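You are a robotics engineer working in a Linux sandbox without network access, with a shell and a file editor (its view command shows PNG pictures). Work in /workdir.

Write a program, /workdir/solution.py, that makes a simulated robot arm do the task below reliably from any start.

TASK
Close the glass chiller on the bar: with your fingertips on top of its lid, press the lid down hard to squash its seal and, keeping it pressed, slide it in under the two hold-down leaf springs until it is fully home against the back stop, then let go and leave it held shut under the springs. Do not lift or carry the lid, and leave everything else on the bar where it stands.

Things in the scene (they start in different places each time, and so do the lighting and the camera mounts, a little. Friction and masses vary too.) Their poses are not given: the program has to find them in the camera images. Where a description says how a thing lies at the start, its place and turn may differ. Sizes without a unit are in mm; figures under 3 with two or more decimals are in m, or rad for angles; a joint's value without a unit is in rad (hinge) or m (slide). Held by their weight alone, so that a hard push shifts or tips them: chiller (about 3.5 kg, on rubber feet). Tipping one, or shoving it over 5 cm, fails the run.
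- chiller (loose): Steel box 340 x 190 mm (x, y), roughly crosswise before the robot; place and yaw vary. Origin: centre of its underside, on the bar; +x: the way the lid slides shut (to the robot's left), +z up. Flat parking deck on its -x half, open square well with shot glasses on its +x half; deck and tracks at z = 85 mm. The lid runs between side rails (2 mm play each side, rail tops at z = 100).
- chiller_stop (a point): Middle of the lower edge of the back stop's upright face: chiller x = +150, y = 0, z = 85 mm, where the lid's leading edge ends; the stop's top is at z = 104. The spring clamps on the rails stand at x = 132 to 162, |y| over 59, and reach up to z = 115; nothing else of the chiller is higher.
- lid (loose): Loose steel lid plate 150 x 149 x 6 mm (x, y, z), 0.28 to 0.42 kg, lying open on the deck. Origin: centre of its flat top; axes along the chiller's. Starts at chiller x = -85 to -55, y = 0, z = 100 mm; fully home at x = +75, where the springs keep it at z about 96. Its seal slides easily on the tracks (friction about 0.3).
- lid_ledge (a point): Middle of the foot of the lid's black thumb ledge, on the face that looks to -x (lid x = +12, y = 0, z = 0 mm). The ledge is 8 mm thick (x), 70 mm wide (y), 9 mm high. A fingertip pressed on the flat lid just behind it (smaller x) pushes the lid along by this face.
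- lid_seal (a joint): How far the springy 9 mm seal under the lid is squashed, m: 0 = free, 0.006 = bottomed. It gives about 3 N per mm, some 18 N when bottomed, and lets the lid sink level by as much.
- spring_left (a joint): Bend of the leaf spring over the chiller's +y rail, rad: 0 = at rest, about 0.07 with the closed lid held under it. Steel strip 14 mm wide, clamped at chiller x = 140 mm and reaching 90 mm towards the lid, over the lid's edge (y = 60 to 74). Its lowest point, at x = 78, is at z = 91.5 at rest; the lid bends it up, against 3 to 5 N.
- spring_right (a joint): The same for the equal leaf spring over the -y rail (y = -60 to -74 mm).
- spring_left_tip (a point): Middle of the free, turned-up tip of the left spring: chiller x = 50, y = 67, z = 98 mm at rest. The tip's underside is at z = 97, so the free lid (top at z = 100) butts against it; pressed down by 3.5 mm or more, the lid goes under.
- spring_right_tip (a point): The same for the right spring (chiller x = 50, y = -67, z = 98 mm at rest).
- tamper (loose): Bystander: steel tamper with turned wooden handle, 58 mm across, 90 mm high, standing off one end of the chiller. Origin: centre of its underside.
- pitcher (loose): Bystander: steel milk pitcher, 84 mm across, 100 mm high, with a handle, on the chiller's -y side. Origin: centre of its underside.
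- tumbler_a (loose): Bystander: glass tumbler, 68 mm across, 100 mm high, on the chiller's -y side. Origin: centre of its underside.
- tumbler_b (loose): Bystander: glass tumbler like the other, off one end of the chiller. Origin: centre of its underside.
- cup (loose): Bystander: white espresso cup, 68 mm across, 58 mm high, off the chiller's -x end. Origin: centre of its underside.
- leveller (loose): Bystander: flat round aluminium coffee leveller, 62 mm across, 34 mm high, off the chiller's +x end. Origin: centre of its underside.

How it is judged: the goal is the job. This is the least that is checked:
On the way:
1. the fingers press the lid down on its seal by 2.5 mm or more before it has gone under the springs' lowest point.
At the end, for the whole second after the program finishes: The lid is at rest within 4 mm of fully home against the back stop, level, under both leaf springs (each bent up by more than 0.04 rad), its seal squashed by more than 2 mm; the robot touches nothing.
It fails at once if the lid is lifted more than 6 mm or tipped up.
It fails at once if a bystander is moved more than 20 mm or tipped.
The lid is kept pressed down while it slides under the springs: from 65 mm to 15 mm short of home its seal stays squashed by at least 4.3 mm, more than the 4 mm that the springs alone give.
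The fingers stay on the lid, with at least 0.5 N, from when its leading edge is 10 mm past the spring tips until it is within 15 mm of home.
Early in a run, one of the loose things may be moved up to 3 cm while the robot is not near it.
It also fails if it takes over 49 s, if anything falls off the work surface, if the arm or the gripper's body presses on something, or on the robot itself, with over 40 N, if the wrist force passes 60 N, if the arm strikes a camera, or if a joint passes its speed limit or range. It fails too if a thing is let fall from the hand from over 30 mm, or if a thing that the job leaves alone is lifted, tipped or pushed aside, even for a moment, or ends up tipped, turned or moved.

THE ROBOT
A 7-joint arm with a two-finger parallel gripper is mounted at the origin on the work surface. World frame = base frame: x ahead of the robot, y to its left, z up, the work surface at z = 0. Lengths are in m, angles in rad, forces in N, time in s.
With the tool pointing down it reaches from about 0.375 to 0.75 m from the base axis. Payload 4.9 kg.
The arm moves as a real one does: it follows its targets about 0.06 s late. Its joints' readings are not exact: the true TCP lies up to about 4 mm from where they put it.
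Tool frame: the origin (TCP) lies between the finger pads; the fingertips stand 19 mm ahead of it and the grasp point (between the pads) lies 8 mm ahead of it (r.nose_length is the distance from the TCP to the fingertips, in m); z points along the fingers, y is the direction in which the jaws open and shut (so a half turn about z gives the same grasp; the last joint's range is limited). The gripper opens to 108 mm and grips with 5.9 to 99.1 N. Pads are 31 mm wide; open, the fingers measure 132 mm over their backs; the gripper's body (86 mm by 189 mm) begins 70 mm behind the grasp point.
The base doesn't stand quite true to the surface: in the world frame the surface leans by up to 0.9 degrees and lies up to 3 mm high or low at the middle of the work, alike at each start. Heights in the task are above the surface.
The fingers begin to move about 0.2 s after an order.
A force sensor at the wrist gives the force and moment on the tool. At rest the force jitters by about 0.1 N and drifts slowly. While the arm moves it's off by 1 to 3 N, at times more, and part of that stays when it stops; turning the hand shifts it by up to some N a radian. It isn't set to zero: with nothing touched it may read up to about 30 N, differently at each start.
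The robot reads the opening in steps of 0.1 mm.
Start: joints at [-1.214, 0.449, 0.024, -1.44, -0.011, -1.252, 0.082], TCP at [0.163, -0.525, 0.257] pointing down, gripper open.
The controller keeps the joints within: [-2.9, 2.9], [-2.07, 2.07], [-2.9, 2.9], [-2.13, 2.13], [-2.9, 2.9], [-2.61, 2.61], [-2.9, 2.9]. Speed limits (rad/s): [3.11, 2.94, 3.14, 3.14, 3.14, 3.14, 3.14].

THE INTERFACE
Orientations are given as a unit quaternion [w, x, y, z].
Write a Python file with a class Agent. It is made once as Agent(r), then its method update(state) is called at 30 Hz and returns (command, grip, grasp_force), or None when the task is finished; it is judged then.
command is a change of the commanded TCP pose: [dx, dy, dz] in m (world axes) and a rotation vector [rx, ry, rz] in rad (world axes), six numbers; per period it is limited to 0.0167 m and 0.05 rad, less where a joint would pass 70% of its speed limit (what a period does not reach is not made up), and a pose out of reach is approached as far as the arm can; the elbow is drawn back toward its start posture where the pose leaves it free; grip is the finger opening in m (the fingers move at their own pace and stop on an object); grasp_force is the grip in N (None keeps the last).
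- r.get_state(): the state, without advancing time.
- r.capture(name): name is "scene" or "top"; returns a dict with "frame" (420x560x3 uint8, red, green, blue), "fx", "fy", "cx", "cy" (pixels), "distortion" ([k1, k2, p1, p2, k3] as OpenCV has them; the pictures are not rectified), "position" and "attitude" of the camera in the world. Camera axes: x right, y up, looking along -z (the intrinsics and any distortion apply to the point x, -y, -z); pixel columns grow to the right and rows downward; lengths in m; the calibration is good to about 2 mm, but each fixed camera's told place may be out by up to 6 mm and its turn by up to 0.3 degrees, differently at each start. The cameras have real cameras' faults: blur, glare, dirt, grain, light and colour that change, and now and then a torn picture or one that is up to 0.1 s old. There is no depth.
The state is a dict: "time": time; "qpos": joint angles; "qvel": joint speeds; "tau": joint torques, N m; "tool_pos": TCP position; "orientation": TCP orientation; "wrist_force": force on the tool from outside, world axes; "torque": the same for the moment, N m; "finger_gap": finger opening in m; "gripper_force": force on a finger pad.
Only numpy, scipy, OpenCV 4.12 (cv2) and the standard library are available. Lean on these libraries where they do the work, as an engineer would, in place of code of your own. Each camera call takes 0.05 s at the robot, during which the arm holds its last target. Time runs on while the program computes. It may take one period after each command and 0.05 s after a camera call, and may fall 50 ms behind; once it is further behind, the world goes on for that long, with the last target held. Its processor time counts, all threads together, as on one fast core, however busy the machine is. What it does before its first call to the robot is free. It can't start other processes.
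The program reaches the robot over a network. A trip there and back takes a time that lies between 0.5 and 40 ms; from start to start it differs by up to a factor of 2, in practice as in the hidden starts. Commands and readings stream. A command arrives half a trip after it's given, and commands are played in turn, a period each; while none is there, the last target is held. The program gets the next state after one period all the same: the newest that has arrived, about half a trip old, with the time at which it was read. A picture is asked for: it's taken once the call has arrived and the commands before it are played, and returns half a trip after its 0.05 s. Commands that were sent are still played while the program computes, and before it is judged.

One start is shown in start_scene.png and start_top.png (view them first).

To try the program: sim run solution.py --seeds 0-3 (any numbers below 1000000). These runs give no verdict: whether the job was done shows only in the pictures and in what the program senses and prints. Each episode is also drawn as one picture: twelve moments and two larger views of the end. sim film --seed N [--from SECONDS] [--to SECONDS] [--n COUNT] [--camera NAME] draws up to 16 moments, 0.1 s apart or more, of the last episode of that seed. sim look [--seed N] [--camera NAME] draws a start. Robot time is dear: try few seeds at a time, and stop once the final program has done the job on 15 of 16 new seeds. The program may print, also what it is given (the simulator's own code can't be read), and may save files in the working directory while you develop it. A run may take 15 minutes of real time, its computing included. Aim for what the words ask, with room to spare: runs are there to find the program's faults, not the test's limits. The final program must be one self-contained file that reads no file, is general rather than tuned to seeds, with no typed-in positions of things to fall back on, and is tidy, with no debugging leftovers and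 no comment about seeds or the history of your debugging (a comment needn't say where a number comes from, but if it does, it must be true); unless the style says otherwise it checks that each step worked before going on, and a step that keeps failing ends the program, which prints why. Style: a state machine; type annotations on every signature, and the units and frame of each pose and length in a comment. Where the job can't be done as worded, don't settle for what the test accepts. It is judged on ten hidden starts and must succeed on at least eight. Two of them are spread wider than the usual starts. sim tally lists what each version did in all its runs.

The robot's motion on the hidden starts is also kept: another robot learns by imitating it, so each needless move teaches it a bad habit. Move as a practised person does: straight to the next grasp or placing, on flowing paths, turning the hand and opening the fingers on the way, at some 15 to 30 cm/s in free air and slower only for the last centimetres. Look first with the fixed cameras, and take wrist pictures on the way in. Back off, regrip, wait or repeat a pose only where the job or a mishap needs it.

View /workdir/start_scene.png

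View /workdir/start_top.png

```bash
cd /workdir; ls -la; sim --help; nproc; python3 -V; python3 -c "import matplotlib"
```

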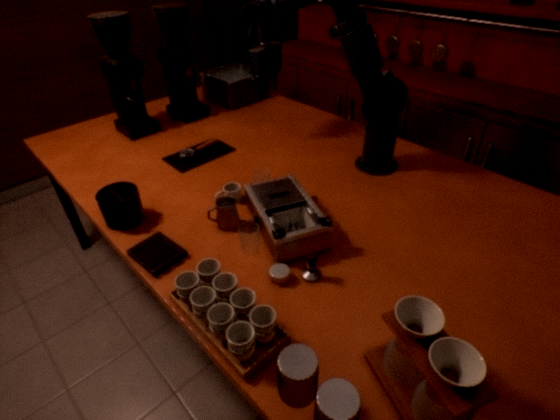

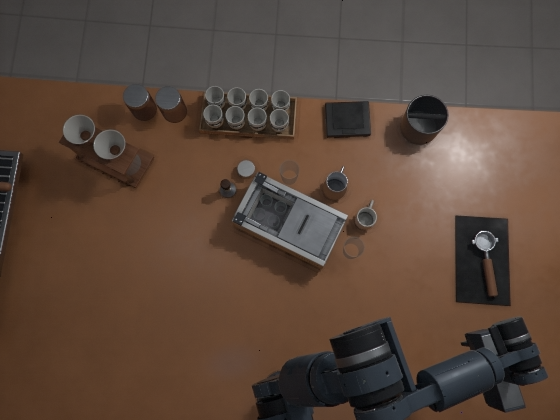

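```text
total 532
drwxr-xr-x  3 agent agent   4096 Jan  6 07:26 .
drwxr-xr-x 23 root  root    4096 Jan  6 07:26 ..
drwxr-xr-x  2 agent agent   4096 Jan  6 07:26 pics
-rw-r--r--  1 agent agent 286487 Jan  1  1970 start_scene.png
-rw-r--r--  1 agent agent 244048 Jan  1  1970 start_top.png
usage: sim [-h] {run,look,film,tally} ...

positional arguments:
  {run,look,film,tally}

options:
  -h, --help            show this help message and exit
4
Python 3.13.15
Traceback (most recent call last):
  File "<string>", line 1, in <module>
    import matplotlib
ModuleNotFoundError: No module named 'matplotlib'
```

```bash
cd /workdir; sim run --help; sim look --help; sim film --help; sim tally; ls pics; python3 -c "
import cv2
a=cv2.imread('start_top.png')[150:290,210:390];b=cv2.imread('start_scene.png')[150:290,200:380]
b=cv2.convertScaleAbs(b,alpha=2)
cv2.imwrite('pics/z.png',cv2.resize(cv2.vconcat([a,b]),None,fx=5,fy=5,interpolation=cv2.INTER_CUBIC))"
```

View /workdir/pics/z.png

```text
usage: sim run [-h] [--seeds SEEDS] [--film] program

positional arguments:
  program

options:
  -h, --help     show this help message and exit
  --seeds SEEDS
  --film
usage: sim look [-h] [--seed SEED] [--camera CAMERA]

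options:
  -h, --help       show this help message and exit
  --seed SEED
  --camera CAMERA
usage: sim film [-h] [--seed SEED] [--from START] [--to STOP] [--n N]
                [--camera CAMERA]

options:
  -h, --help       show this help message and exit
  --seed SEED
  --from START
  --to STOP
  --n N
  --camera CAMERA
no runs yet
```

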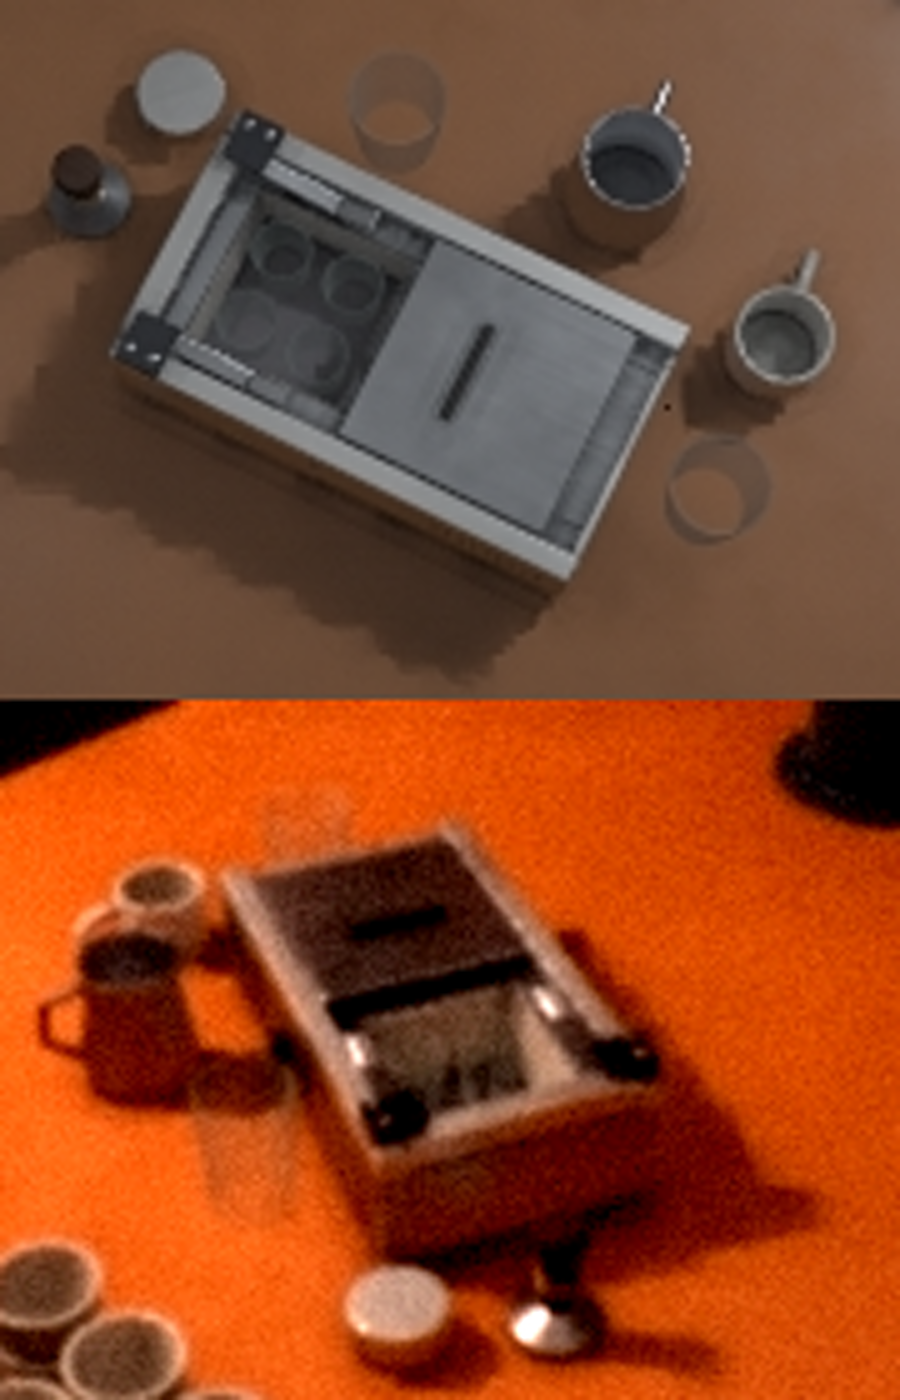

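```bash
cd /workdir; mkdir -p data; cat > grab.py <<'E'
import numpy as np, pickle, os
class Agent:
    def __init__(s,r):
        s.r=r
    def update(s,st):
        d={'state':st,'top':[s.r.capture('top') for _ in range(3)],'scene':[s.r.capture('scene') for _ in range(2)]}
        import time
        n=time.time_ns()
        pickle.dump(d,open(f'/workdir/data/g{n}.pkl','wb'))
        print(n,s.r.nose_length,[a for a in dir(s.r) if a[0]!='_'])
        print(st)
        for k in('top','scene'):print({a:b for a,b in d[k][0].items() if a!='frame'})
        return None
E
time sim run grab.py --seeds 0-1; ls data pics
```

```text
seed 0: ran (1.56 s)
  peaks (forces smoothed over 0.04 s; joint_speed as a share of its limit): {'wrist_N': 0.03, 'joint_speed': 0.0}
  printed:
    1799220461923037993 0.019 ['IKError', 'capture', 'get_state', 'nose_length']
    {'time': 0.0, 'qpos': array([-1.21380952,  0.44993035,  0.02435057, -1.44056761, -0.0110543 ,
           -1.25233621,  0.08160628]), 'qvel': array([-0.00267981, -0.00107488, -0.00197417, -0.00034786,  0.00135336,
            0.00438651,  0.00060551]), 'tau': array([ 2.97009415e-01, -4.00907302e+01, -1.91686503e+00,  1.47732783e+01,
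           -8.31507625e-01, -1.77521980e-02,  2.56657977e-02]), 'tool_pos': array([ 0.16291657, -0.52509515,  0.25697941]), 'orientation': array([-3.31140020e-04,  8.05067156e-01, -5.93183417e-01, -4.45948124e-04]), 'wrist_force': array([  8.56341603,  16.75361966, -28.08111332]), 'torque': array([ 0.56145391, -0.02499503,  0.15459784]), 'gripper_force': 0.0, 'finger_gap': 0.107559}
    {'fx': 525.4375, 'fy': 525.4375, 'cx': 290.52500000000003, 'cy': 213.35, 'distortion': array([0.0734, 0.    , 0.    , 0.    , 0.    ]), 'position': array([0.23297133, 0.01636485, 1.79532805]), 'attitude': array([-0.69660919, -0.07316574,  0.07624982,  0.70962552])}
    {'fx': 376.075, 'fy': 375.90000000000003, 'cx': 280.375, 'cy': 209.85, 'distortion': array([-0.028 ,  0.0185,  0.    ,  0.    ,  0.    ]), 'position': array([1.26542774, 0.78015371, 0.87311804]), 'attitude': array([0.31611111, 0.1599174 , 0.40917358, 0.84087881])}
seed 1: ran (1.56 s)
  peaks (forces smoothed over 0.04 s; joint_speed as a share of its limit): {'wrist_N': 0.03, 'joint_speed': 0.0}
  printed:
    1799220460940459151 0.019 ['IKError', 'capture', 'get_state', 'nose_length']
    {'time': 0.0, 'qpos': array([-1.21380547,  0.44993406,  0.02434492, -1.44057165, -0.01105316,
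           -1.25232549,  0.08159828]), 'qvel': array([-2.29375685e-03, -9.44370022e-05,  3.06268515e-03,  1.93603135e-03,
            1.68475638e-03,  2.38257763e-03,  1.36186719e-03]), 'tau': array([ 3.00735426e-01, -4.00630052e+01, -1.90353659e+00,  1.48062818e+01,
           -8.06810495e-01, -7.10383318e-03,  2.52316979e-02]), 'tool_pos': array([ 0.16291677, -0.52509631,  0.2569762 ]), 'orientation': array([-3.29840895e-04,  8.05069130e-01, -5.93180739e-01, -4.45040520e-04]), 'wrist_force': array([  2.57631903, -15.76157316,  -7.235425  ]), 'torque': array([ 0.04186111, -0.01986934,  0.04366326]), 'gripper_force': 0.0, 'finger_gap': 0.107559}
    {'fx': 525.4375, 'fy': 525.4375, 'cx': 290.52500000000003, 'cy': 213.35, 'distortion': array([0.0734, 0.    , 0.    , 0.    , 0.    ]), 'position': array([0.21560397, 0.02703347, 1.81645371]), 'attitude': array([-0.69114429, -0.07688371,  0.07590185,  0.71459595])}
    {'fx': 376.075, 'fy': 375.90000000000003, 'cx': 280.375, 'cy': 209.85, 'distortion': array([-0.028 ,  0.0185,  0.    ,  0.    ,  0.    ]), 'position': array([1.26796914, 0.75856533, 0.83482387]), 'attitude': array([0.32465099, 0.16466958, 0.41140816, 0.83560097])}
2 run
data:
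g1799220460940459151.pkl
g1799220461923037993.pkl

pics:
z.png

real	0m15.995s
user	0m0.066s
sys	0m0.018s
```

```bash
cd /workdir; sed -i '/print(st)/d;/for k in/d' grab.py; mv data/g1799220461923037993.pkl data/s0.pkl; mv data/g1799220460940459151.pkl data/s1.pkl; sim run grab.py --seeds 2-15 > g.log; python3 - <<'E'
import re,os
t=open('g.log').read()
for s,n in re.findall(r'seed (\d+):.*?printed:\s+(\d+)',t,re.S): os.rename(f'data/g{n}.pkl',f'data/s{s}.pkl')
import pickle,cv2,numpy as np
for cam,sl in(('top',np.s_[90:350,150:430]),('scene',np.s_[100:360,140:420])):
  im=[pickle.load(open(f'data/s{i}.pkl','rb'))[cam][0]['frame'][sl][...,::-1] for i in range(16)]
  cv2.imwrite(f'pics/{cam}.png',cv2.resize(np.vstack([np.hstack(im[i:i+4]) for i in range(0,16,4)]),None,fx=1.5,fy=1.5,interpolation=cv2.INTER_CUBIC))
E
tail -5 g.log
```

View /workdir/pics/top.png

View /workdir/pics/scene.png

```text
seed 15: ran (1.56 s)
  peaks (forces smoothed over 0.04 s; joint_speed as a share of its limit): {'wrist_N': 0.03, 'joint_speed': 0.0}
  printed:
    1799220538129604823 0.019 ['IKError', 'capture', 'get_state', 'nose_length']
14 run
```

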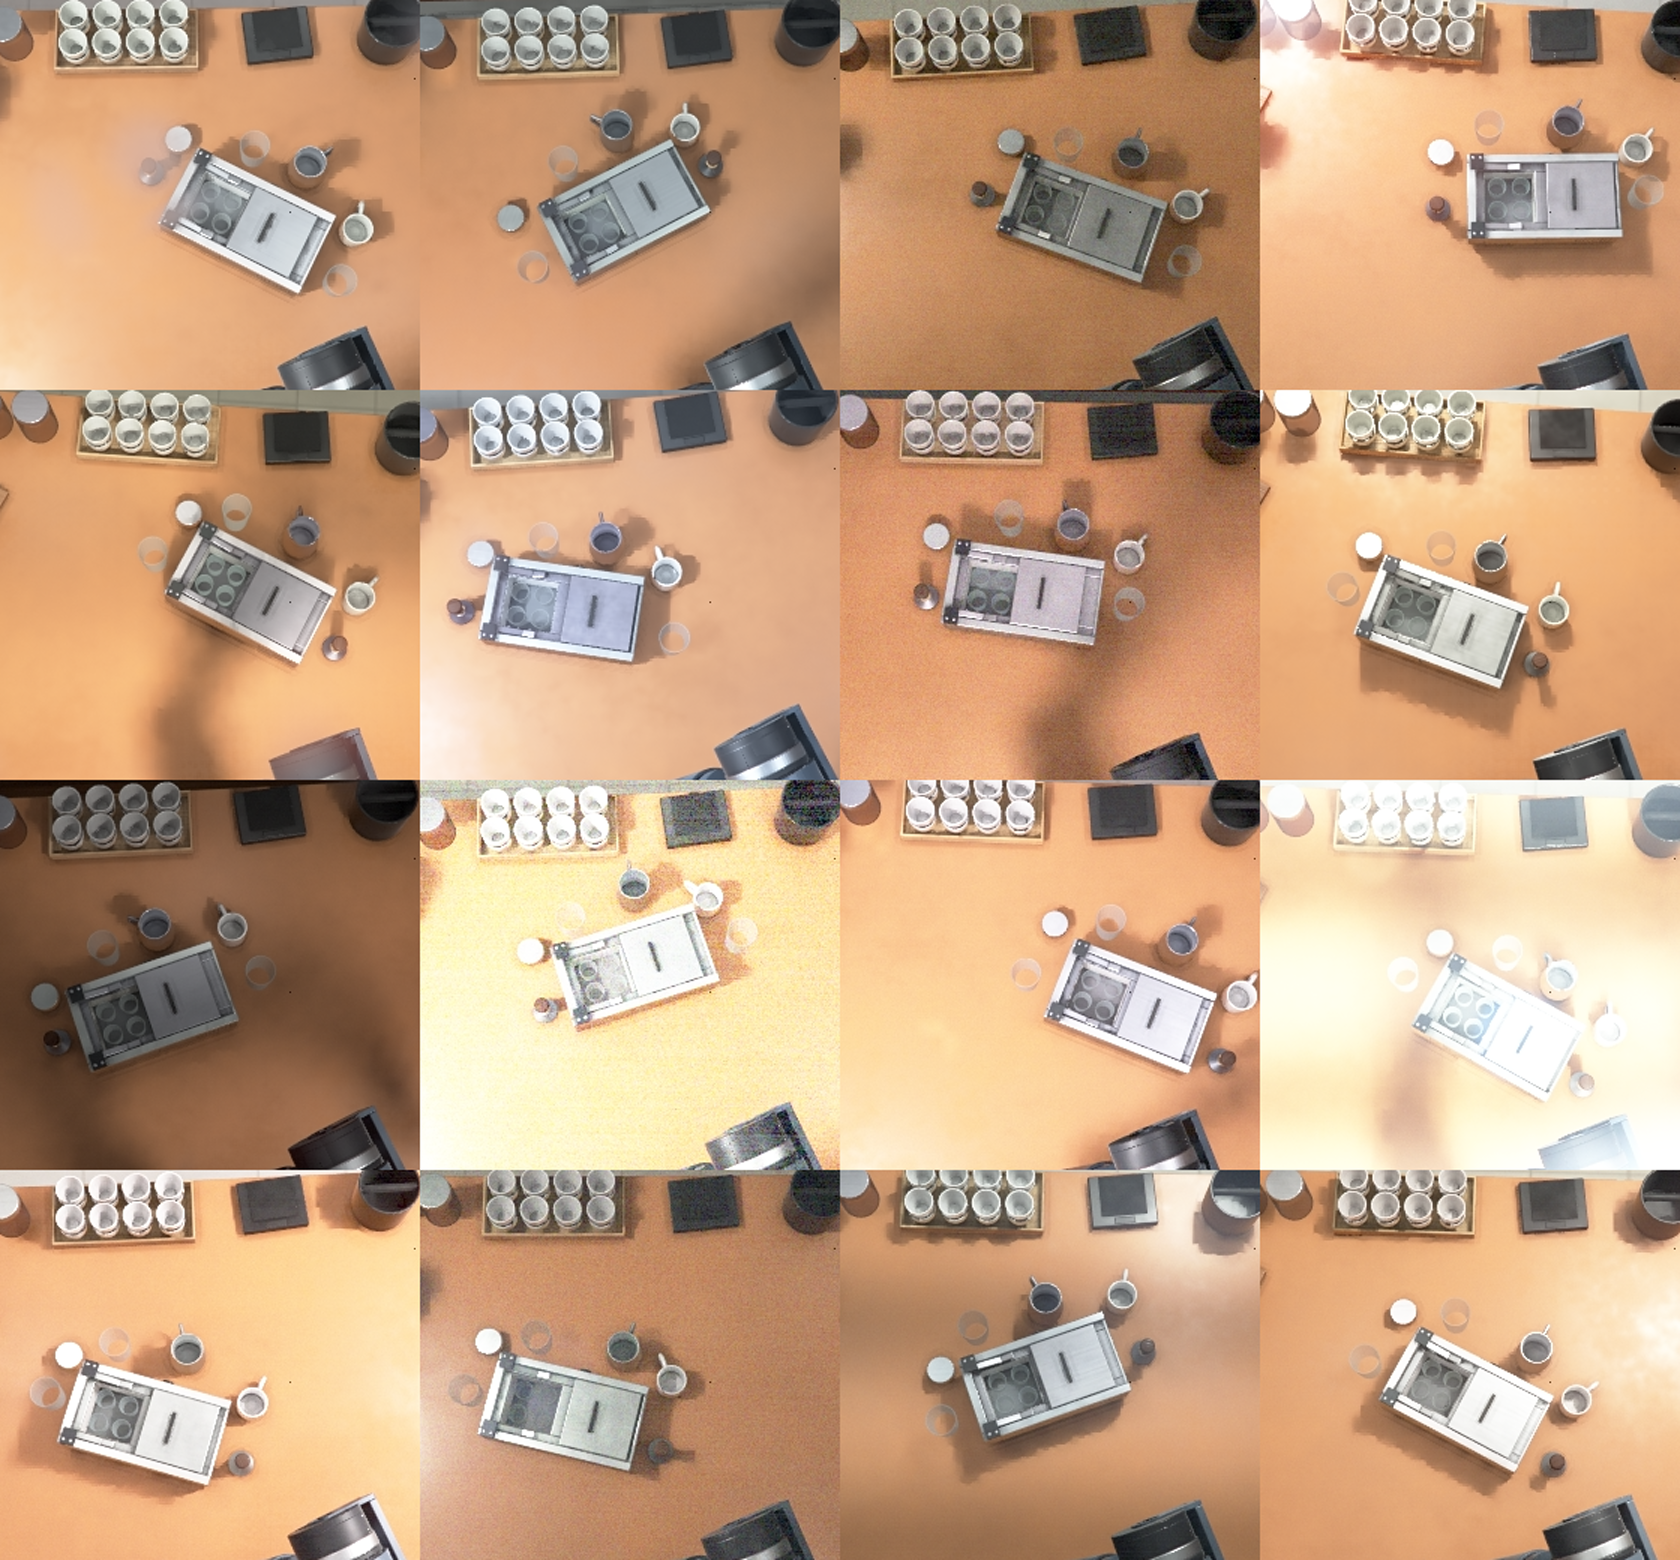

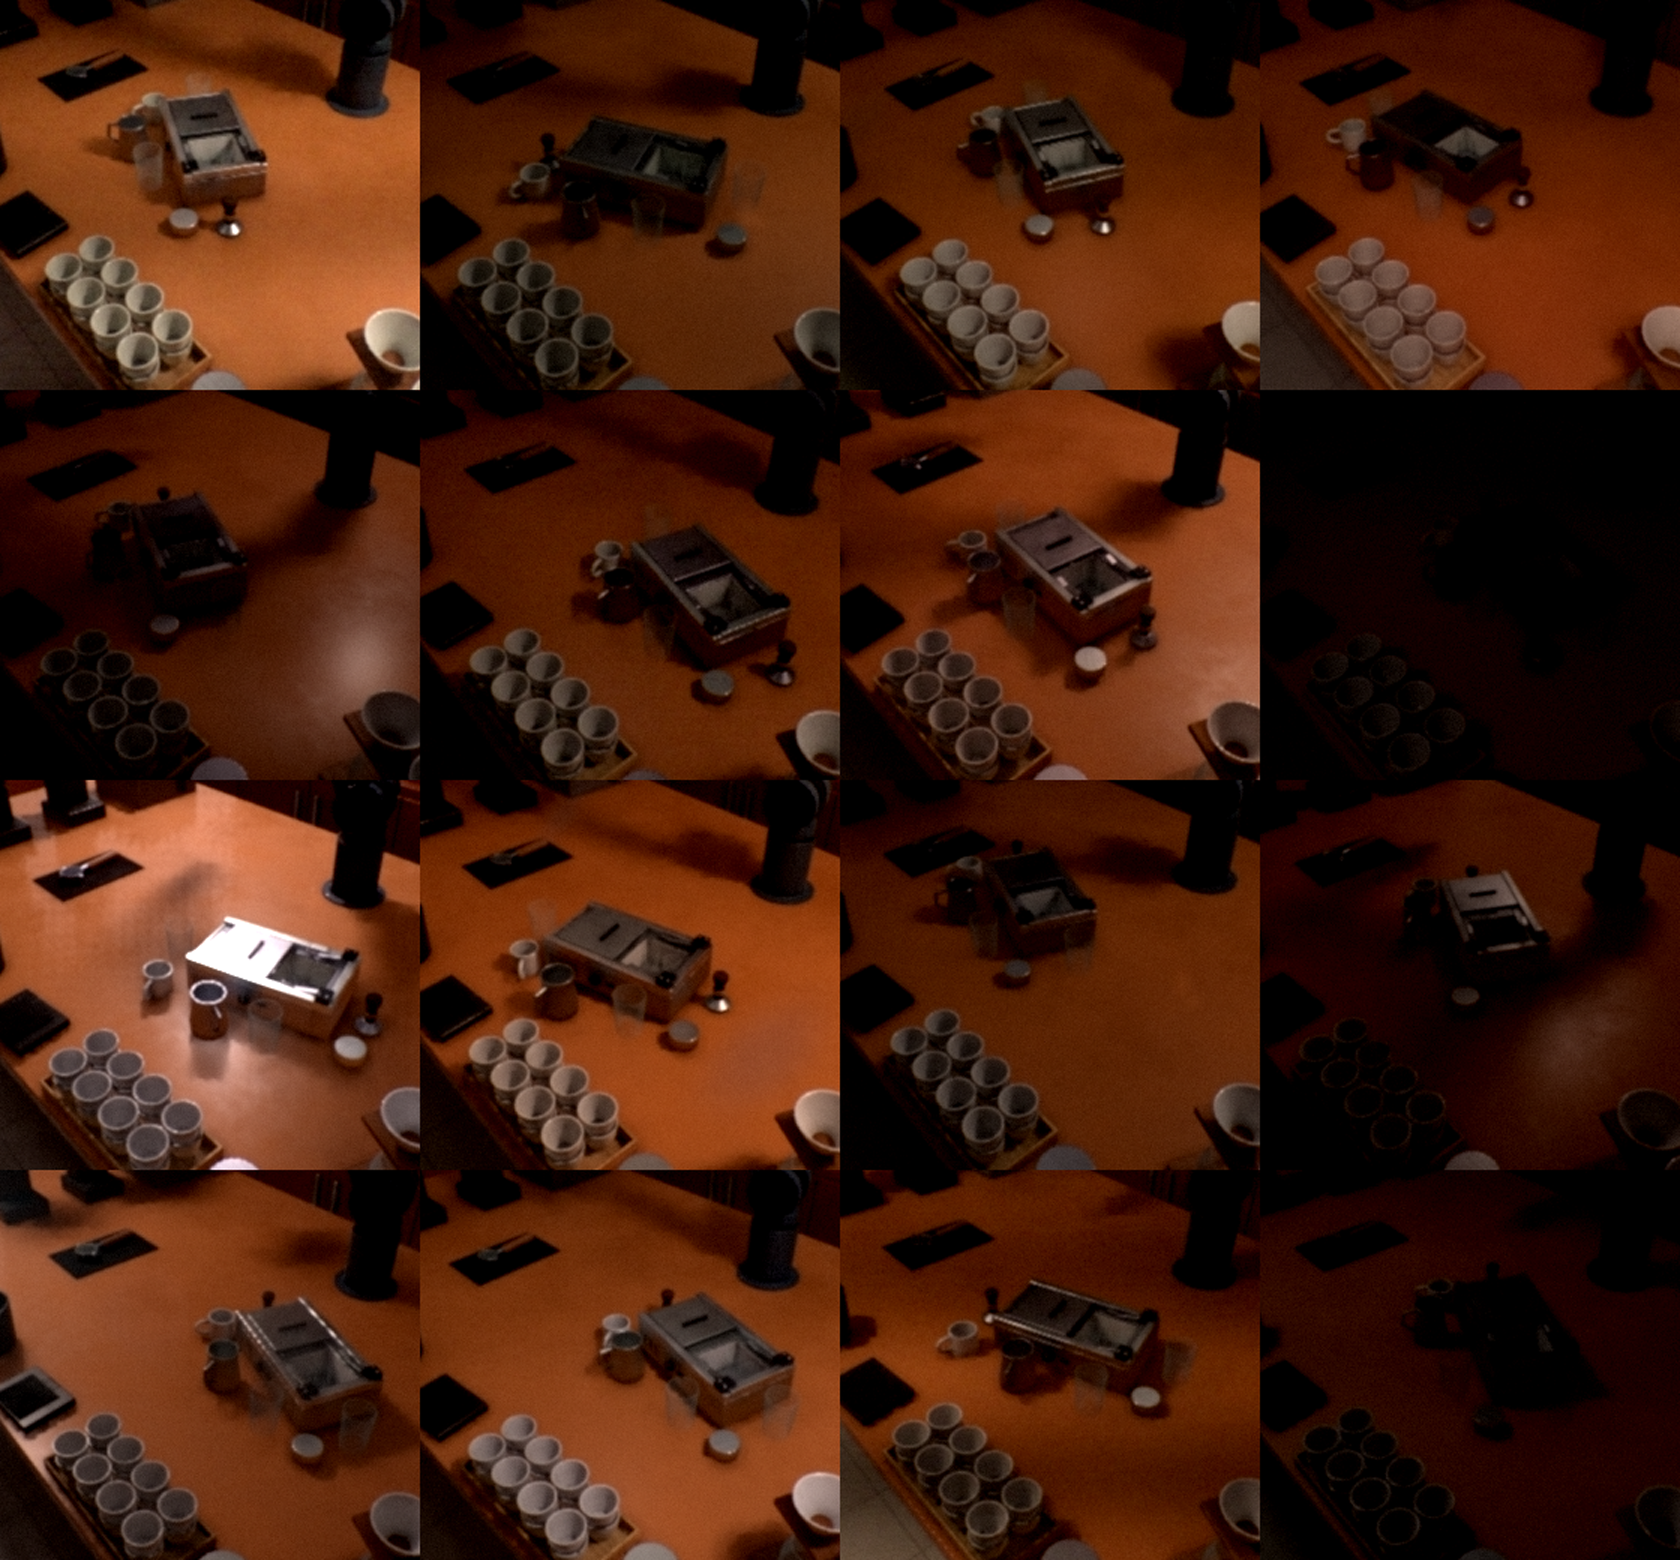

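```bash
cd /workdir; cat > v0.py <<'E'
import numpy as np, cv2, pickle
from scipy.spatial.transform import Rotation as R
def proj(c,P):
    Rm=R.from_quat(c['attitude'],scalar_first=True).as_matrix()
    q=(P-c['position'])@Rm*[1,-1,-1]
    x,y=q[...,0]/q[...,2],q[...,1]/q[...,2];r2=x*x+y*y;k=c['distortion']
    f=1+k[0]*r2+k[1]*r2*r2
    return (c['fx']*x*f+c['cx']).astype('f4'),(c['fy']*y*f+c['cy']).astype('f4')
def rect(c,pose,hx,hy,res,z=.1):
    u,v=np.meshgrid(np.arange(-hx,hx+1e-9,res),np.arange(-hy,hy+1e-9,res))
    cs,sn=np.cos(pose[2]),np.sin(pose[2])
    P=np.stack([pose[0]+cs*u-sn*v,pose[1]+sn*u+cs*v,u*0+z],-1)
    return cv2.remap(c['frame'],*proj(c,P),cv2.INTER_CUBIC,borderMode=cv2.BORDER_REPLICATE)
def feat(g,s):
    g=g.astype('f4');d=cv2.GaussianBlur(g,(0,0),.003/s)-cv2.GaussianBlur(g,(0,0),.015/s)
    return d/np.sqrt(cv2.GaussianBlur(d*d,(0,0),.03/s)+4)
def tmpl(s):
    u,v=np.meshgrid(np.arange(-200,200.1,1),np.arange(-120,120.1,1));v=abs(v)
    t=np.full(u.shape,80,'f4')
    for x0,x1,y0,y1,g in[(-170,170,0,95,220),(-170,150,0,77,150),(5,140,0,60,100),(132,162,59,92,40),(-58,-50,0,35,40)]:
        t[(u>=x0)&(u<=x1)&(v>=y0)&(v<=y1)]=g
    return feat(cv2.GaussianBlur(t,(0,0),1.5)[::4,::4],s)
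if __name__=='__main__':
  T=tmpl(.004);out=[];poses=[]
  for i in range(16):
    c=pickle.load(open(f'data/s{i}.pkl','rb'))['top'][0];best=(-1,)
    for a in np.radians(np.arange(45,136,1.)):
        m=cv2.matchTemplate(feat(rect(c,(.55,0,a),.44,.36,.004)[...,2],.004),T,cv2.TM_CCOEFF_NORMED)
        _,s,_,l=cv2.minMaxLoc(m)
        u,v=l[0]*.004-.24,l[1]*.004-.24
        if s>best[0]:best=(s,.55+np.cos(a)*u-np.sin(a)*v,np.sin(a)*u+np.cos(a)*v,a)
    print(i,np.round(best,3),np.degrees(best[3]));poses.append(best[1:])
    out.append(rect(c,best[1:],.2,.12,.001)[...,::-1])
  cv2.imwrite('pics/r.png',np.vstack([np.hstack(out[i:i+4]) for i in range(0,16,4)]))
  m=cv2.resize(np.mean(out,0).astype('u1'),None,fx=3,fy=3)
  cv2.imwrite('pics/m.png',m)
E
python3 v0.py
```

View /workdir/pics/r.png

View /workdir/pics/m.png

```text
0 [ 0.749  0.523 -0.067  1.082] 62.0
1 [0.675 0.543 0.041 2.025] 116.00000000000001
2 [ 0.722  0.531 -0.053  1.152] 66.0
3 [ 0.65   0.567 -0.131  1.641] 94.0
4 [ 0.793  0.565 -0.064  1.152] 66.0
5 [0.604 0.528 0.164 1.361] 78.0
6 [0.662 0.566 0.063 1.449] 83.0
7 [0.742 0.491 0.084 1.292] 74.0
8 [0.744 0.515 0.136 1.85 ] 106.0
9 [0.675 0.61  0.008 1.833] 105.00000000000001
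10 [ 0.768  0.493 -0.171  1.204] 69.0
11 [ 0.615  0.458 -0.039  1.1  ] 63.0
12 [0.747 0.458 0.163 1.239] 71.0
13 [0.602 0.472 0.168 1.326] 76.0
14 [0.758 0.531 0.027 1.937] 111.0
15 [0.771 0.487 0.044 1.117] 64.0
```

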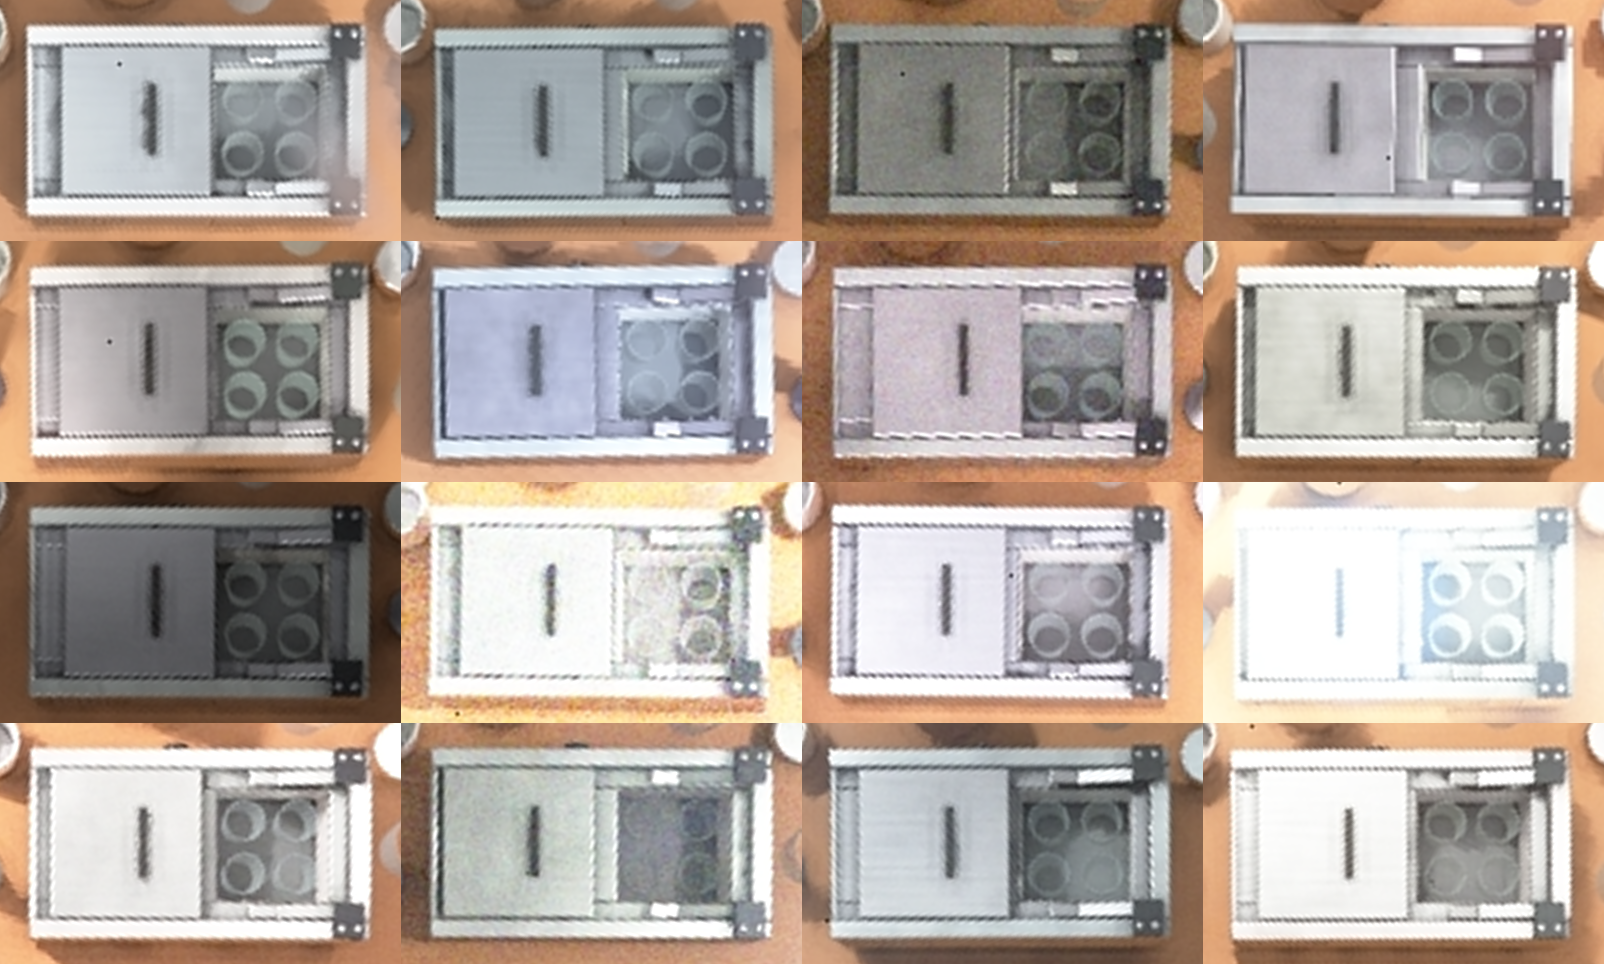

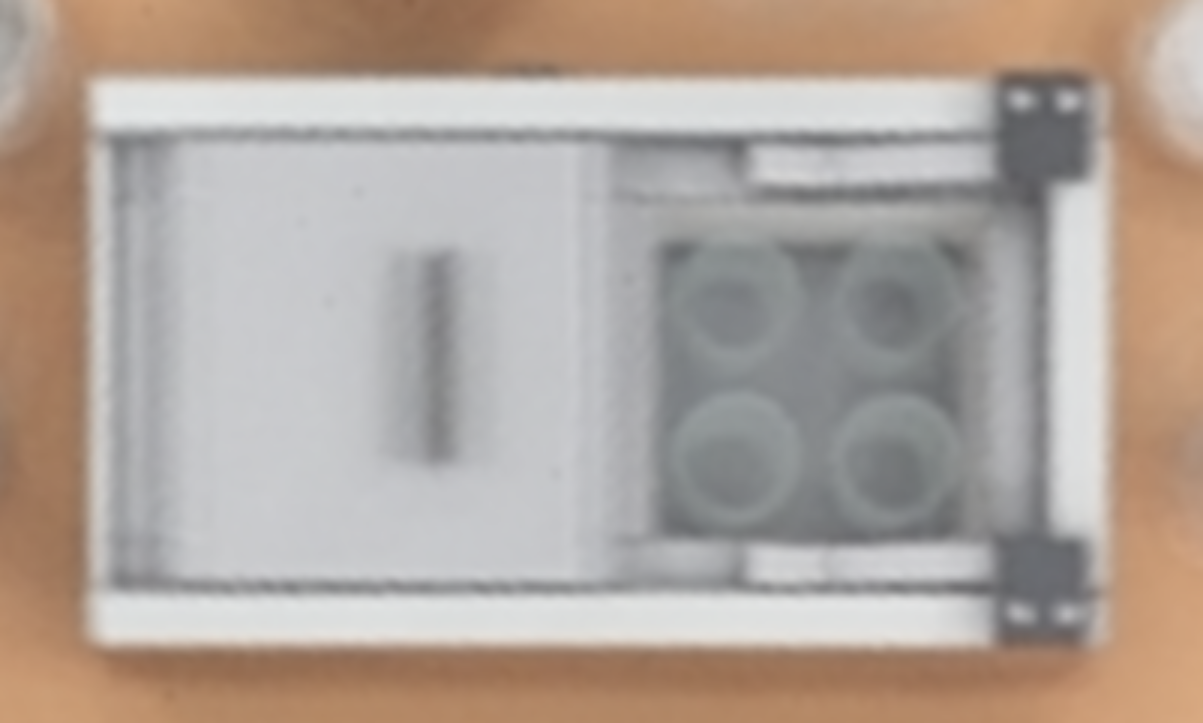

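```bash
cd /workdir; cat > solution.py <<'E'
"""Close the glass chiller: press its lid down with the fingertips and slide it home.

Lengths are in m, angles in rad, forces in N and times in s, unless a comment says otherwise.
World frame: the robot's base, z up. Chiller frame: origin under its centre, +x the way the
lid shuts, z up. Lid frame: origin at the centre of its top, axes along the chiller's.
"""
from __future__ import annotations

from dataclasses import dataclass
from enum import Enum, auto
from typing import Any, Callable

import cv2
import numpy as np
from scipy.spatial.transform import Rotation

Array = np.ndarray
State = dict[str, Any]
Picture = dict[str, Any]

DT = 1 / 30  # s, control period
UP = np.array([0.0, 0.0, 1.0])  # world

# The chiller and its lid.
LID_TOP = 0.100  # m, chiller z of the free lid's top and of the rail tops
LID_HOME = 0.075  # m, chiller x of the lid's centre when it is shut
LID_OPEN = (-0.095, -0.020)  # m, chiller x: where the open lid's centre can lie
LEDGE_FACE = 0.012  # m, lid x of the ledge's rear face
LEDGE_MIDDLE = 0.016  # m, lid x of the ledge's centre line

# ---------------------------------------------------------------------------- vision

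# The chiller seen from above: x from, x to, |y| from, |y| to (mm, chiller frame), grey level.
CHILLER_PATCHES = (
    (-170, 170, 0, 95, 220),  # rails, back stop and rear lip
    (-163, 150, 0, 77, 110),  # shaded gaps along the rails
    (-160, 145, 0, 74, 175),  # deck, tracks and lid
    (20, 125, 0, 50, 120),  # well
    (50, 132, 60, 74, 205),  # leaf springs
    (132, 162, 59, 95, 60),  # spring clamps
)
BAR_GREY = 95  # the bar's grey level in the same drawing
PLAN_HALF = (0.192, 0.120)  # m, chiller x and y: half the size of the drawing
SEARCH_YAWS = np.radians(np.arange(30, 151, 4))  # rad, world: +x is to the robot's left
WORK_CENTRE = np.array([0.55, 0.0])  # m, world: middle of the area in reach ahead of the robot
WORK_RADIUS = 0.33  # m, how far from there the chiller's centre is searched for
COARSE, FINE = 0.006, 0.002  # m per pixel of the plan views
MIN_CHILLER_MATCH, MIN_LEDGE_MATCH = 0.45, 0.6  # correlation coefficients


@dataclass(frozen=True)
class Sighting:
    """Where the chiller and its lid were seen."""

    centre: Array  # m, world x and y of the chiller's origin
    yaw: float  # rad, world heading of the chiller's +x
    lid_x: float  # m, chiller x of the lid's centre

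    @property
    def along(self) -> Array:
        """The chiller's +x as a unit vector, world frame."""
        return np.array([np.cos(self.yaw), np.sin(self.yaw), 0.0])

    @property
    def across(self) -> Array:
        """The chiller's +y as a unit vector, world frame."""
        return np.cross(UP, self.along)

    def on_lid(self, x: float) -> Array:
        """World position (m) of the point on the lid's centre line at lid x (m)."""
        return np.append(self.centre, LID_TOP) + (self.lid_x + x) * self.along


def turn(yaw: float) -> Array:
    """The 2 x 2 matrix that turns by yaw (rad)."""
    return np.array([[np.cos(yaw), -np.sin(yaw)], [np.sin(yaw), np.cos(yaw)]])


def grid(half: tuple[float, float], step: float) -> Array:
    """The x, y (m) of each pixel of a plan view reaching half (m) each way from its middle."""
    nx, ny = (round(h / step) for h in half)
    return step * np.dstack(np.meshgrid(np.arange(-nx, nx + 1), np.arange(-ny, ny + 1)))


def plan_view(picture: Picture, centre: Array, yaw: float, half: tuple[float, float],
              step: float) -> Array:
    """Resample the picture on the lid's plane about centre (m, world), x along yaw (rad).

    Only blue is kept, since it sets the steel off best against the orange bar.
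    """
    flat = grid(half, step) @ turn(yaw).T + centre
    points = np.dstack([flat, np.full(flat.shape[:2], LID_TOP)])  # m, world
    attitude = Rotation.from_quat(picture["attitude"], scalar_first=True).as_matrix()
    rays = (points - picture["position"]) @ attitude * [1, -1, -1]  # m, OpenCV camera frame
    x, y = rays[..., 0] / rays[..., 2], rays[..., 1] / rays[..., 2]
    k1, k2, p1, p2, k3 = picture["distortion"]
    r2 = x * x + y * y
    radial = 1 + r2 * (k1 + r2 * (k2 + r2 * k3))
    column = picture["fx"] * (x * radial + 2 * p1 * x * y + p2 * (r2 + 2 * x * x)) + picture["cx"]
    row = picture["fy"] * (y * radial + 2 * p2 * x * y + p1 * (r2 + 2 * y * y)) + picture["cy"]
    blue = cv2.GaussianBlur(picture["frame"][..., 2].astype(np.float32), (0, 0), 0.6)
    return cv2.remap(blue, column.astype(np.float32), row.astype(np.float32), cv2.INTER_LINEAR,
                     borderMode=cv2.BORDER_REPLICATE)


def contrast(view: Array, step: float, detail: float) -> Array:
    """Local contrast of a plan view (step: m per pixel) down to detail (m), whatever the light."""
    band = (cv2.GaussianBlur(view, (0, 0), detail / step)
            - cv2.GaussianBlur(view, (0, 0), 4 * detail / step))
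    return band / np.sqrt(cv2.GaussianBlur(band * band, (0, 0), 6 * detail / step) + 2.0)


def draw_chiller(step: float, detail: float) -> Array:
    """The contrast that the chiller should show in a plan view (step, detail: m)."""
    points = grid(PLAN_HALF, 0.001) * 1000  # mm, chiller frame
    x, y = points[..., 0], np.abs(points[..., 1])
    drawing = np.full(x.shape, BAR_GREY, np.float32)
    for x0, x1, y0, y1, grey in CHILLER_PATCHES:
        drawing[(x >= x0) & (x <= x1) & (y >= y0) & (y <= y1)] = grey
    stride = round(step * 1000)
    return contrast(cv2.GaussianBlur(drawing, (0, 0), 2.0)[::stride, ::stride], step, detail)


class ChillerFinder:
    """Finds the chiller and its lid in the top camera's pictures by matching drawings."""

    def __init__(self) -> None:
        self.coarse = draw_chiller(COARSE, 0.004)
        self.fine = draw_chiller(FINE, 0.002)
        points = np.abs(grid((0.016, 0.046), FINE))  # m, from the middle of the ledge
        dark = np.clip((0.005 - points[..., 0]) / FINE, 0, 1) * (points[..., 1] < 0.035)
        self.ledge = cv2.GaussianBlur(-dark.astype(np.float32), (0, 0), 1.0)

    def find(self, picture: Picture, near: Sighting | None) -> Sighting | None:
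        """Locate the chiller, anywhere or close to an earlier sighting; None if unsure."""
        if near is None:
            centre, yaw = self._search(picture, WORK_CENTRE, WORK_RADIUS, SEARCH_YAWS)
        else:
            yaws = near.yaw + np.radians(np.arange(-16, 17, 4))
            centre, yaw = self._search(picture, near.centre, 0.048, yaws)
        centre, yaw, match = self._refine(picture, centre, yaw)
        lid_x, ledge_match = self._find_lid(picture, centre, yaw)
        if match < MIN_CHILLER_MATCH or ledge_match < MIN_LEDGE_MATCH:
            return None
        return Sighting(centre, yaw, lid_x)

    def _search(self, picture: Picture, centre: Array, radius: float,
                yaws: Array) -> tuple[Array, float]:
        """Best rough centre (m, world) within radius (m) of centre, and best of yaws (rad)."""
        reach = radius + float(np.hypot(*PLAN_HALF))
        view = contrast(plan_view(picture, centre, 0.0, (reach, reach), COARSE), COARSE, 0.004)
        found = []
        for yaw in yaws:
            pixels = grid((radius + PLAN_HALF[0], radius + PLAN_HALF[1]), COARSE) @ turn(yaw).T
            pixels = (pixels / COARSE + view.shape[0] // 2).astype(np.float32)
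            turned = cv2.remap(view, pixels, None, cv2.INTER_LINEAR)
            scores = cv2.matchTemplate(turned, self.coarse, cv2.TM_CCORR)
            _, score, _, place = cv2.minMaxLoc(scores)
            found.append((score, centre + turn(yaw) @ (np.array(place) * COARSE - radius), yaw))
        return max(found, key=lambda entry: entry[0])[1:]

    def _refine(self, picture: Picture, centre: Array, yaw: float) -> tuple[Array, float, float]:
        """The exact centre (m, world) and yaw (rad) from rough ones, and the match."""
        view = contrast(plan_view(picture, centre, yaw, PLAN_HALF, FINE), FINE, 0.002)
        criteria = (cv2.TERM_CRITERIA_COUNT | cv2.TERM_CRITERIA_EPS, 25, 1e-4)
        try:
            match, warp = cv2.findTransformECC(self.fine, view, np.eye(2, 3, dtype=np.float32),
                                               cv2.MOTION_EUCLIDEAN, criteria, None, 3)
        except cv2.error:
            return centre, yaw, 0.0
        middle = np.array(PLAN_HALF) / FINE  # pixels
        shift = (warp @ np.append(middle, 1.0) - middle) * FINE  # m, rough chiller frame
        return centre + turn(yaw) @ shift, yaw + float(np.arctan2(warp[1, 0], warp[0, 0])), match

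    def _find_lid(self, picture: Picture, centre: Array, yaw: float) -> tuple[float, float]:
        """Chiller x (m) of the lid's centre, from its black ledge, and the match."""
        middle, span = float(np.mean(LID_OPEN)), 0.038  # m, chiller x
        view = plan_view(picture, centre + turn(yaw) @ [middle + LEDGE_MIDDLE, 0.0], yaw,
                         (span + 0.016, 0.046), FINE)
        scores = cv2.matchTemplate(view, self.ledge, cv2.TM_CCOEFF_NORMED)[0]
        best = int(np.argmax(scores))
        return middle - span + best * FINE, float(scores[best])
E
cat > tv.py <<'E'
import solution as S,pickle,numpy as np,time,cv2
cv2.setNumThreads(1)
f=S.ChillerFinder();out=[]
for i in range(16):
    for k,c in enumerate(pickle.load(open(f'data/s{i}.pkl','rb'))['top']):
        t=time.process_time();s=f.find(c,None);t1=time.process_time()
        if s is None: print(i,'NONE');continue
        s2=f.find(c,s);t2=time.process_time()
        print(i,np.round(s.centre*1e3,1),round(np.degrees(s.yaw),2),round(np.degrees(s2.yaw),2),round(s.lid_x*1e3),'m %.2f %.2f'%(f._refine(c,s.centre,s.yaw)[2],f._find_lid(c,s.centre,s.yaw)[1]),'%.3f %.3f'%(t1-t,t2-t1))
E
python3 tv.py
```

```text
0 [520.4 -70.5] 62.27 62.25 -62 m 0.68 0.90 0.126 0.035
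0 [520.4 -70.5] 62.27 62.26 -62 m 0.68 0.90 0.125 0.035
0 [520.4 -70.5] 62.27 62.26 -62 m 0.68 0.90 0.124 0.035
1 [539.8  44. ] 115.82 115.79 -80 m 0.64 0.91 0.099 0.036
1 [539.8  44. ] 115.82 115.79 -80 m 0.64 0.91 0.109 0.036
1 [539.8  44. ] 115.82 115.79 -80 m 0.64 0.91 0.130 0.035
2 [529.8 -54.6] 66.55 66.57 -70 m 0.65 0.87 0.109 0.040
2 [529.8 -54.7] 66.54 66.56 -70 m 0.65 0.88 0.122 0.039
2 [529.8 -54.8] 66.56 66.58 -70 m 0.65 0.88 0.124 0.039
3 [ 567.  -131.2] 94.72 94.71 -86 m 0.66 0.94 0.128 0.035
3 [ 567.  -131.2] 94.72 94.71 -86 m 0.67 0.94 0.128 0.036
3 [ 567.  -131.2] 94.71 94.71 -86 m 0.66 0.94 0.130 0.034
4 [565.3 -65.7] 65.68 65.68 -66 m 0.62 0.93 0.131 0.042
4 [565.3 -65.7] 65.69 65.68 -66 m 0.62 0.93 0.134 0.035
4 [565.3 -65.7] 65.69 65.68 -66 m 0.63 0.93 0.113 0.026
5 [527.2 164.9] 77.69 77.69 -84 m 0.66 0.88 0.096 0.031
5 [527.2 164.9] 77.69 77.69 -84 m 0.66 0.87 0.105 0.032
5 [527.2 164.9] 77.69 77.69 -84 m 0.66 0.87 0.100 0.025
6 [563.9  62.9] 83.18 83.18 -56 m 0.69 0.93 0.094 0.032
6 [564.   62.9] 83.14 83.15 -56 m 0.69 0.94 0.087 0.026
6 [563.8  63. ] 83.19 83.19 -56 m 0.70 0.93 0.102 0.032
7 [490.5  86.1] 74.32 74.34 -76 m 0.72 0.94 0.108 0.036
7 [490.4  86.1] 74.32 74.34 -76 m 0.73 0.94 0.111 0.034
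7 [490.5  86.1] 74.33 74.34 -76 m 0.73 0.94 0.120 0.025
8 [515.6 134. ] 106.31 106.31 -60 m 0.71 0.91 0.127 0.034
8 [515.6 134. ] 106.3 106.31 -60 m 0.71 0.93 0.113 0.032
8 [515.6 134. ] 106.3 106.3 -60 m 0.71 0.91 0.110 0.033
9 [610.4   7.4] 105.56 105.55 -68 m 0.59 0.93 0.116 0.033
9 [610.4   7.3] 105.62 105.62 -66 m 0.59 0.93 0.117 0.033
9 [610.4   7.2] 105.62 105.62 -66 m 0.58 0.94 0.116 0.033
10 [ 492.9 -171.7] 69.92 69.91 -72 m 0.69 0.97 0.119 0.034
10 [ 492.9 -171.7] 69.92 69.91 -72 m 0.68 0.96 0.119 0.034
10 [ 492.9 -171.7] 69.92 69.91 -72 m 0.68 0.96 0.108 0.031
11 [457.  -37.8] 63.12 63.13 -80 m 0.66 0.97 0.102 0.033
11 [456.8 -37.8] 63.1 63.11 -80 m 0.66 0.99 0.115 0.034
11 [456.9 -37.7] 63.13 63.15 -80 m 0.65 0.97 0.119 0.036
12 [457.3 162.6] 71.45 71.46 -72 m 0.69 0.94 0.120 0.049
12 [457.3 162.6] 71.45 71.45 -72 m 0.69 0.94 0.118 0.041
12 [457.3 162.6] 71.46 71.46 -72 m 0.69 0.94 0.116 0.049
13 [472.4 167.1] 76.34 76.34 -84 m 0.75 0.92 0.122 0.034
13 [472.4 167.1] 76.36 76.35 -84 m 0.74 0.93 0.119 0.035
13 [472.4 167.1] 76.34 76.33 -84 m 0.74 0.92 0.110 0.034
14 [532.2  25.4] 110.76 110.75 -66 m 0.65 0.92 0.113 0.022
14 [532.1  25.5] 110.78 110.77 -66 m 0.66 0.94 0.072 0.029
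14 [532.2  25.4] 110.78 110.77 -66 m 0.65 0.92 0.110 0.025
15 [484.6  42.2] 63.99 63.98 -68 m 0.71 0.98 0.117 0.039
15 [484.6  42.2] 64.0 63.98 -68 m 0.71 0.98 0.129 0.040
15 [484.6  42.2] 64.0 63.98 -68 m 0.71 0.98 0.125 0.039
```

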